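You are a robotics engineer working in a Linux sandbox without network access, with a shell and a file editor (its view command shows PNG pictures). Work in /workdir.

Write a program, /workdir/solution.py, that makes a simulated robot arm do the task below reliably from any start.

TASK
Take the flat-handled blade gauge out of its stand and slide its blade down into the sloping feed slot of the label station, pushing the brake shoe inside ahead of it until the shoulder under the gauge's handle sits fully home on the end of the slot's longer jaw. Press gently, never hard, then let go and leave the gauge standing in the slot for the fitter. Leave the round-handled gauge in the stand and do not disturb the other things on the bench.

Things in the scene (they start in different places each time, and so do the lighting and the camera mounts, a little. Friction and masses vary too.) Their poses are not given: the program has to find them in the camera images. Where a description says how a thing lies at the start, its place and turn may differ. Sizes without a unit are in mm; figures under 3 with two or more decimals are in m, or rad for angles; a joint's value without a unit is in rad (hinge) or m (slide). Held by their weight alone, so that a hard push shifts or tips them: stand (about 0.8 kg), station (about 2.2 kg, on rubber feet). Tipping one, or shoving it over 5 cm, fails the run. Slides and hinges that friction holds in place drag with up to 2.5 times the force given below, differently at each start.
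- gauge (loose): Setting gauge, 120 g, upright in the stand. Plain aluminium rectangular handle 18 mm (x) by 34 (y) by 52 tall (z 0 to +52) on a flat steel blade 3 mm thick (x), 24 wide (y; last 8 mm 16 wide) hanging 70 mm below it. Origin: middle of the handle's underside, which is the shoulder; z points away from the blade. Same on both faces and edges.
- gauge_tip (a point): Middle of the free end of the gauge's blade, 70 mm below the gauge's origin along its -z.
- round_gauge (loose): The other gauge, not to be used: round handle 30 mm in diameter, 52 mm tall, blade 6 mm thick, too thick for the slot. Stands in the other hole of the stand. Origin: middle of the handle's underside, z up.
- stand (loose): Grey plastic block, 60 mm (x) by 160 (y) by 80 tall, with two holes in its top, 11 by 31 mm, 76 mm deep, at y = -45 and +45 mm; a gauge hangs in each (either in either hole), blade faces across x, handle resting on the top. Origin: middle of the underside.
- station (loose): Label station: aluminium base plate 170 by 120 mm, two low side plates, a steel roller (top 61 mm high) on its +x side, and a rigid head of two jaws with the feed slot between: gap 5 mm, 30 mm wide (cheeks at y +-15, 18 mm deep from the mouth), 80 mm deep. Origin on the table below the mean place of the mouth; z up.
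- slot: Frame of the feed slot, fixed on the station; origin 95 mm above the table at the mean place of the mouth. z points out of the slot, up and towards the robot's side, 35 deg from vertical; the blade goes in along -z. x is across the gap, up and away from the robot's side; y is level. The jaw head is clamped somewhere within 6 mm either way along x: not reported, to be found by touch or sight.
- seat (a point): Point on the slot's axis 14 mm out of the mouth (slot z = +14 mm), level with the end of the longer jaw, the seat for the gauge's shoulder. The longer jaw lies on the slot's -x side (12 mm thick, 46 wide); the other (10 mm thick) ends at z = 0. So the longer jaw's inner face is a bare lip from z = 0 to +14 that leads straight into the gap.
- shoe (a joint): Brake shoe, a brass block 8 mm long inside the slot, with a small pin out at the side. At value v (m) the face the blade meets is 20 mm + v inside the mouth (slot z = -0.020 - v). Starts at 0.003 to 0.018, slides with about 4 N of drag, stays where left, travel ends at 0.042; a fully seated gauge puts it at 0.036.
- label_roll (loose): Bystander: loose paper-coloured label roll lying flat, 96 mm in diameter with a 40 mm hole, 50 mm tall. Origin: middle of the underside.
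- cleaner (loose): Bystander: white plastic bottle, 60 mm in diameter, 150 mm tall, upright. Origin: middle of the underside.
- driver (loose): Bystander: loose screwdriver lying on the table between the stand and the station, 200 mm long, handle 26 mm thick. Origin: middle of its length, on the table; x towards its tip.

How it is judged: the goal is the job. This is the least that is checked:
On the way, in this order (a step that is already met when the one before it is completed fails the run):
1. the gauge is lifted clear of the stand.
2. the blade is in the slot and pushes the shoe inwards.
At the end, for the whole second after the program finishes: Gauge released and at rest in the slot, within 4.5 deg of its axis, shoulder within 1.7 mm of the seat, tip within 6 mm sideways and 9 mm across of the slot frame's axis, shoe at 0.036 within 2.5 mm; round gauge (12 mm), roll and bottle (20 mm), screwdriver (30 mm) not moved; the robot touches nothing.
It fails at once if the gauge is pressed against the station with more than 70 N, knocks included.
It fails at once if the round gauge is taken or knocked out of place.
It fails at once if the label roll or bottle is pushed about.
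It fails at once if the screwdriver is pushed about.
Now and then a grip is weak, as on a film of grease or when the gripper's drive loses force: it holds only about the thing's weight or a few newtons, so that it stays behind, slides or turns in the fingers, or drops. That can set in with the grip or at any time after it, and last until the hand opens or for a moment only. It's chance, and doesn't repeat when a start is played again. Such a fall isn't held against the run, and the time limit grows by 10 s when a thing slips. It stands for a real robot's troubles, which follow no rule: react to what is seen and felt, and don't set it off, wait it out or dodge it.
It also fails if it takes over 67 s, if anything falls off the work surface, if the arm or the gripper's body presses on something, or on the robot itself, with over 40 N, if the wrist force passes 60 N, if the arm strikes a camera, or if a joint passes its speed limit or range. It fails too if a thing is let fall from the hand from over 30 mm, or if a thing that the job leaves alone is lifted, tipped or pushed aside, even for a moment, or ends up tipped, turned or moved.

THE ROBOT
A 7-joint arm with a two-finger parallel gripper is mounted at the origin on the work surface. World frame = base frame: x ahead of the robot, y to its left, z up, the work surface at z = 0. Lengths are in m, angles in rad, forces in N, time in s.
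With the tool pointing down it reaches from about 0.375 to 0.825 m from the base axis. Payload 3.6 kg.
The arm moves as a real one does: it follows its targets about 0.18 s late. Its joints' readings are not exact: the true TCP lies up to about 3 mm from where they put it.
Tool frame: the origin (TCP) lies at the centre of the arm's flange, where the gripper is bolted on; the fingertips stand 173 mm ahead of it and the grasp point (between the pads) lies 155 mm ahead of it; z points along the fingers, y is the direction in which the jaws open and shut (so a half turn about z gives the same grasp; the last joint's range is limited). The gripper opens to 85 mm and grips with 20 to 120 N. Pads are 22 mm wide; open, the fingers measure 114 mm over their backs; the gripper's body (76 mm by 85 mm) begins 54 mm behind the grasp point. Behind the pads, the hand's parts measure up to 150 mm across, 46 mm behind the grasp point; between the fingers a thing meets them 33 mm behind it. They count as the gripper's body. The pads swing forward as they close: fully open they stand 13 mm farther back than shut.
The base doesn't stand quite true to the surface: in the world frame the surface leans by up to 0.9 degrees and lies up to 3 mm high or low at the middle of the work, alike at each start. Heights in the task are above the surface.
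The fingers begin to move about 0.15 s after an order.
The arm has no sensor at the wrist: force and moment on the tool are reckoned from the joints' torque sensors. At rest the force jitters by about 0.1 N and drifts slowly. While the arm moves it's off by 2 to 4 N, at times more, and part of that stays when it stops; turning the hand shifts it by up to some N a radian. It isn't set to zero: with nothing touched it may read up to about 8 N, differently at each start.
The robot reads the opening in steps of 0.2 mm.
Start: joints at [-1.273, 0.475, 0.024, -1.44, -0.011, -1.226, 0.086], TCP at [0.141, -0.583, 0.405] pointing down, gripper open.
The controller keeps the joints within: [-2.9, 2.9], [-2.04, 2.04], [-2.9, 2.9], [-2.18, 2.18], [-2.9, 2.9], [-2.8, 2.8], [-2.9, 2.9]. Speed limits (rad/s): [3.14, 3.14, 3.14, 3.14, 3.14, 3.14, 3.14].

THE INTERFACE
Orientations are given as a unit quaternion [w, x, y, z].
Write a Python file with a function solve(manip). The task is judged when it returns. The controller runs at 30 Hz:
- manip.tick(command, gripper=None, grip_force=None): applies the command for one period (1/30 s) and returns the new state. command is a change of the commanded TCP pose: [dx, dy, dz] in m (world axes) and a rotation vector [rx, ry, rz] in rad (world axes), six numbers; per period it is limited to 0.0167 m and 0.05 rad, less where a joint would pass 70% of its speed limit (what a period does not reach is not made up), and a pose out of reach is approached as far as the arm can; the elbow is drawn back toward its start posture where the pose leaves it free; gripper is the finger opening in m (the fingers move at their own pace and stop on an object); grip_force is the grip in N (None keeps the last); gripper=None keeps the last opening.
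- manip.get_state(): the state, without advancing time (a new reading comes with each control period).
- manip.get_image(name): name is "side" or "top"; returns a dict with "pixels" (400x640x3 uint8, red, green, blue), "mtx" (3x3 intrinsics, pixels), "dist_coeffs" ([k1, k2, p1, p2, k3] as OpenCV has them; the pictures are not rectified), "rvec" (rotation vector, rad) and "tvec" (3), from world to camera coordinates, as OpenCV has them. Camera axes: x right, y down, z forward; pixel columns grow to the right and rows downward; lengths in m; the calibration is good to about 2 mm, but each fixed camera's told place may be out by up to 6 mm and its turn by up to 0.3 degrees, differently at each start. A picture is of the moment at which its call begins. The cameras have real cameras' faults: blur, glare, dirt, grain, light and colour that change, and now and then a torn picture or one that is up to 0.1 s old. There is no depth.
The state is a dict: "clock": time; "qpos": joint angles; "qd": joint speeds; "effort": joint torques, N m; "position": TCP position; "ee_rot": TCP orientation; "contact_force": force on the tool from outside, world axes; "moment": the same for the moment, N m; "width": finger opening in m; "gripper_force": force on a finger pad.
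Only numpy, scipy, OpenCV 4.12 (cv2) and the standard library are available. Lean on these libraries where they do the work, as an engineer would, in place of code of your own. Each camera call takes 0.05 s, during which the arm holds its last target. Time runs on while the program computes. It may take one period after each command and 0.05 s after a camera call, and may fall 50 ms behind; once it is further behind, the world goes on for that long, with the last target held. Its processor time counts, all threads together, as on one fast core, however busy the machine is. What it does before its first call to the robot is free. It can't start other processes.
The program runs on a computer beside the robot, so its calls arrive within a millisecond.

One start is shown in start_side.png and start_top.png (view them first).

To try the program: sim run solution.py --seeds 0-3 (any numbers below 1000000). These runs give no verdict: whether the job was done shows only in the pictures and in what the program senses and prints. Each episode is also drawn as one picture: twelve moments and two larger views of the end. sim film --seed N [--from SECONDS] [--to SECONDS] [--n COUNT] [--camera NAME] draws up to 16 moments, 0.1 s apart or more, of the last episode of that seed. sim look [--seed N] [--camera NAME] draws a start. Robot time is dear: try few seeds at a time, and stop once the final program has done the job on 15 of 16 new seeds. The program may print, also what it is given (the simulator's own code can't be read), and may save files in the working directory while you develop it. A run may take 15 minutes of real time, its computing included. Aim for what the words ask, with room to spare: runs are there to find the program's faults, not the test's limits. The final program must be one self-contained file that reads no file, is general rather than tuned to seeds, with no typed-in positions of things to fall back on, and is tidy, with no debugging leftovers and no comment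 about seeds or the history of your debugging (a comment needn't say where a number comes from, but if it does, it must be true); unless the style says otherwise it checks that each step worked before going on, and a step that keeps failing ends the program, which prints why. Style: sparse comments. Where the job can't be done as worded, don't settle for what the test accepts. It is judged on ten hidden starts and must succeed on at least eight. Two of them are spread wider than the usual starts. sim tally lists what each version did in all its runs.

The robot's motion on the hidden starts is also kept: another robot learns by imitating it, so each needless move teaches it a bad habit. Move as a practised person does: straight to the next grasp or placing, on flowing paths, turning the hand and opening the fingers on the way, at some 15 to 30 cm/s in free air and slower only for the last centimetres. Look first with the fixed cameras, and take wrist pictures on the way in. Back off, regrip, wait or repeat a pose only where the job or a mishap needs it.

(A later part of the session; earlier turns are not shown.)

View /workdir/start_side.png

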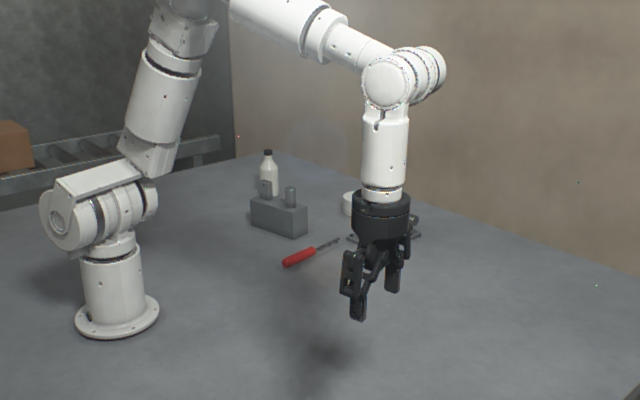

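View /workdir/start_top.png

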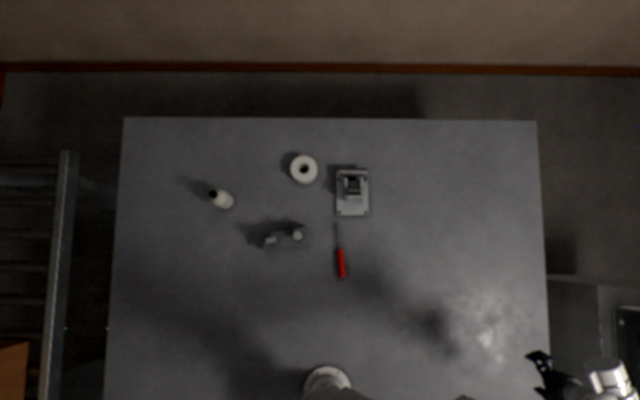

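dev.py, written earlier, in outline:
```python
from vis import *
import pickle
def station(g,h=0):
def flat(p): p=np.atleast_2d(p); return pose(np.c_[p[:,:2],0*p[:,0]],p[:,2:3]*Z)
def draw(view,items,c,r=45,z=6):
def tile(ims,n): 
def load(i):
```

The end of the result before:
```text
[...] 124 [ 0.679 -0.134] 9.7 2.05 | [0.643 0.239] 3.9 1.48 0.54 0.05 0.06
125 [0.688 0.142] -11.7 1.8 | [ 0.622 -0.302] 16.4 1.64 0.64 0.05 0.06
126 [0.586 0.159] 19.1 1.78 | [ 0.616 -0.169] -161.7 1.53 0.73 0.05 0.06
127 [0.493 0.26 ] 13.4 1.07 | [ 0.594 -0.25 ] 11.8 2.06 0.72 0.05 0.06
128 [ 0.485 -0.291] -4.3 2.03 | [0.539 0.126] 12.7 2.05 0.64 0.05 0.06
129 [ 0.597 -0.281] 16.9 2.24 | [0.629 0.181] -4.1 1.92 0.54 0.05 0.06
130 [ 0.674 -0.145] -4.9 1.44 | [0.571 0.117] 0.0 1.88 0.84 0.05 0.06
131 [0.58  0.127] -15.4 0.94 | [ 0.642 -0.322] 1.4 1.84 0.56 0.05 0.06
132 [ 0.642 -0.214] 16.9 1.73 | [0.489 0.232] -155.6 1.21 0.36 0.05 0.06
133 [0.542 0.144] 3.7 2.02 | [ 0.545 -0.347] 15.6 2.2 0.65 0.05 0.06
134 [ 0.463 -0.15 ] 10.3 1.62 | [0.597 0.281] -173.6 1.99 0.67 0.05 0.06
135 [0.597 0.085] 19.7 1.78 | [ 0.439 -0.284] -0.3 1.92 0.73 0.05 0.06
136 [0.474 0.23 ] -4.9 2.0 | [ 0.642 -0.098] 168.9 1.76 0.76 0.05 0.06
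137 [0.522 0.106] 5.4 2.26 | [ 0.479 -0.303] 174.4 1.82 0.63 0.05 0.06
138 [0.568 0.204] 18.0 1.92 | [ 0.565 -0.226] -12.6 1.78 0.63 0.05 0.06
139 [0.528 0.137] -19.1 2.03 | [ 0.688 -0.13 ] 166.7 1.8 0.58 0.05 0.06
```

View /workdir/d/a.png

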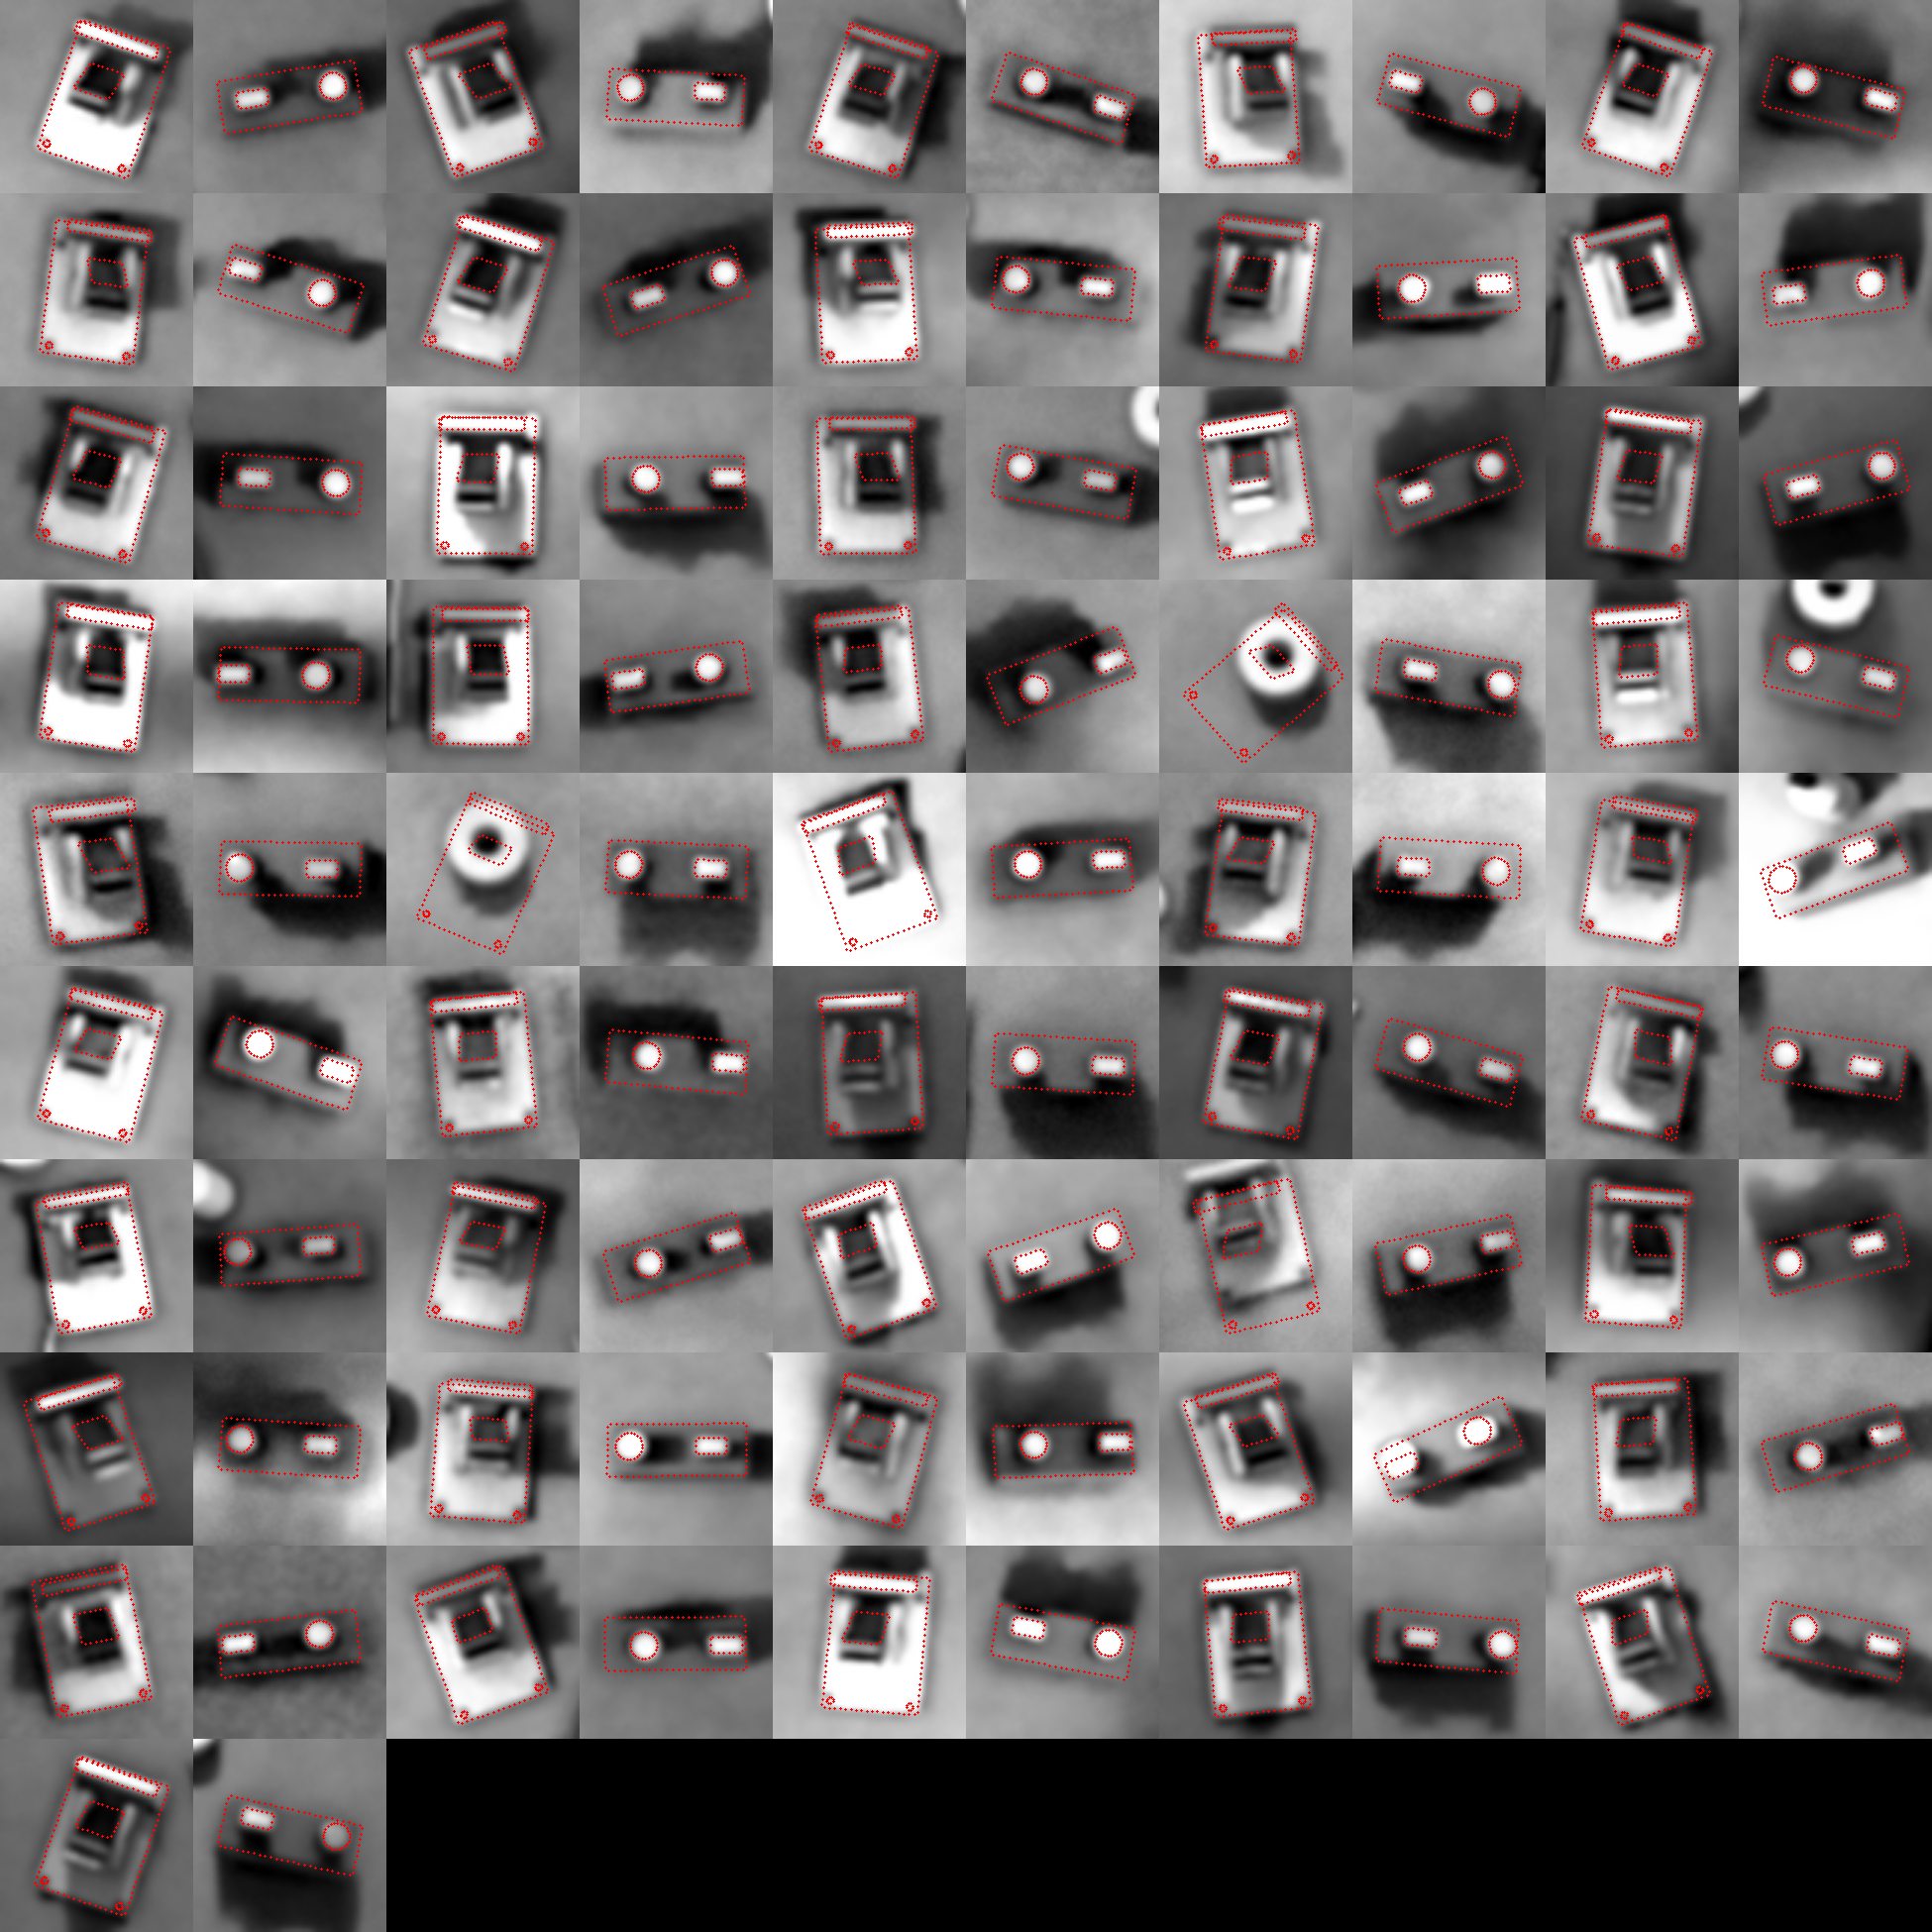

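```bash
cd /workdir; cat > kin.py <<'E'
from dev import *
def fk(q,L,ax):
    T=np.eye(4); out=[]
    for i in range(7):
        T=T@pose(L[i])@pose(rotvec=q[i]*ax[i]); out.append(T)
    return out
if __name__=='__main__':
  log=pickle.load(open('d/c0.pkl','rb'))['log'][::4]
  best=[]
  for sg in itertools.product((1,-1),repeat=7):
    ax=[s*a for s,a in zip(sg,(Z,Y,Z,Y,Z,Y,Z))]
    D=[Rotation.from_matrix(fk(s['qpos'],np.zeros((7,3)),ax)[-1][:3,:3]).inv()*Rotation.from_quat(s['ee_rot'],scalar_first=True) for c,s in log]
    best.append((max((d*D[0].inv()).magnitude() for d in D),sg,D[0].as_rotvec()))
  best.sort(key=lambda b:b[0]); print(best[:4])
  for b in best[:2]:
    ax=[s*a for s,a in zip(b[1],(Z,Y,Z,Y,Z,Y,Z))]
    def f(p):
        L=np.zeros((7,3)); L[1,2],L[3,2],L[5,2],L[6,2]=p[:4]
        return np.concatenate([fk(s['qpos'],L,ax)[-1][:3,3]-s['position'] for c,s in log])
    r=least_squares(f,[.3,.4,.4,.2]); print(r.x,abs(r.fun).max())
E
python kin.py
```

```text
[(7.868378985467016e-16, (1, 1, 1, -1, 1, -1, 1), array([-1.71646205e-16,  6.06210803e-17,  3.14118408e+00])), (0.01965962910710636, (1, -1, 1, 1, 1, 1, 1), array([-2.07269070e-03,  1.43539798e-02,  3.14115060e+00])), (0.11626669048874673, (1, 1, 1, -1, -1, -1, 1), array([-2.01165992e-03, -2.38761802e-02,  3.13558448e+00])), (0.12141454851918872, (1, -1, 1, 1, -1, 1, 1), array([-1.78964848e-05,  3.82102178e-02,  3.13545920e+00]))]
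[-2.54596101  0.60680965  0.36142699 -2.52220956] 0.05112366366422347
[ 4.67256682 -0.69258884 -0.33034598  3.76855055] 0.05467683898752254
```

```bash
cd /workdir; cat > t5.py <<'E'
from kin import *
log=pickle.load(open('d/c0.pkl','rb'))['log']
ax=[s*a for s,a in zip((1,1,1,-1,1,-1,1),(Z,Y,Z,Y,Z,Y,Z))]
def cols(q):
    T=[np.eye(4)]+fk(q,np.zeros((7,3)),ax); return np.hstack([t[:3,:3] for t in T])
A=np.vstack([cols(s['qpos']) for c,s in log]); b=np.concatenate([s['position'] for c,s in log])
for idx in ([2,3,6,8,9,12,14,15,18,20],[2,3,8,9,12,14,15,20],[2,3,4,8,9,10,12,14,15,16,20,21,22],list(range(24))):
    x=np.linalg.lstsq(A[:,idx],b,rcond=1e-9)[0]; print({f'{i//3}{"xyz"[i%3]}':round(float(v),4) for i,v in zip(idx,x)},abs(A[:,idx]@x-b).max())
E
python t5.py
```

```text
{'0z': 1.111, '1x': -4.326, '2x': 4.5953, '2z': 0.5835, '3x': -4.9198, '4x': -1.6938, '4z': -0.3821, '5x': 1.5648, '6x': -5.2573, '6z': 1.6398} 0.037142025563531966
{'0z': -0.0912, '1x': -0.0068, '2z': 0.584, '3x': -0.0314, '4x': -0.9826, '4z': 0.3146, '5x': 0.7826, '6z': 0.1199} 0.0376748526169528
{'0z': 0.2478, '1x': -0.0, '1y': 0.0709, '2z': 0.4887, '3x': -0.0, '3y': -0.0607, '4x': -0.0, '4z': 0.396, '5x': -0.0, '5y': -0.0558, '6z': 0.1431, '7x': -0.0, '7y': -0.0} 9.43689570931383e-16
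{'0x': -0.0, '0y': -0.0, '0z': 0.1239, '1x': 0.0, '1y': 0.0354, '1z': 0.1239, '2x': -0.0, '2y': 0.0354, '2z': 0.2443, '3x': 0.0, '3y': -0.0304, '3z': 0.2443, '4x': 0.0, '4y': -0.0304, '4z': 0.198, '5x': -0.0, '5y': -0.0279, '5z': 0.198, '6x': 0.0, '6y': -0.0279, '6z': 0.0715, '7x': 0.0, '7y': 0.0, '7z': 0.0715} 7.771561172376096e-16
```

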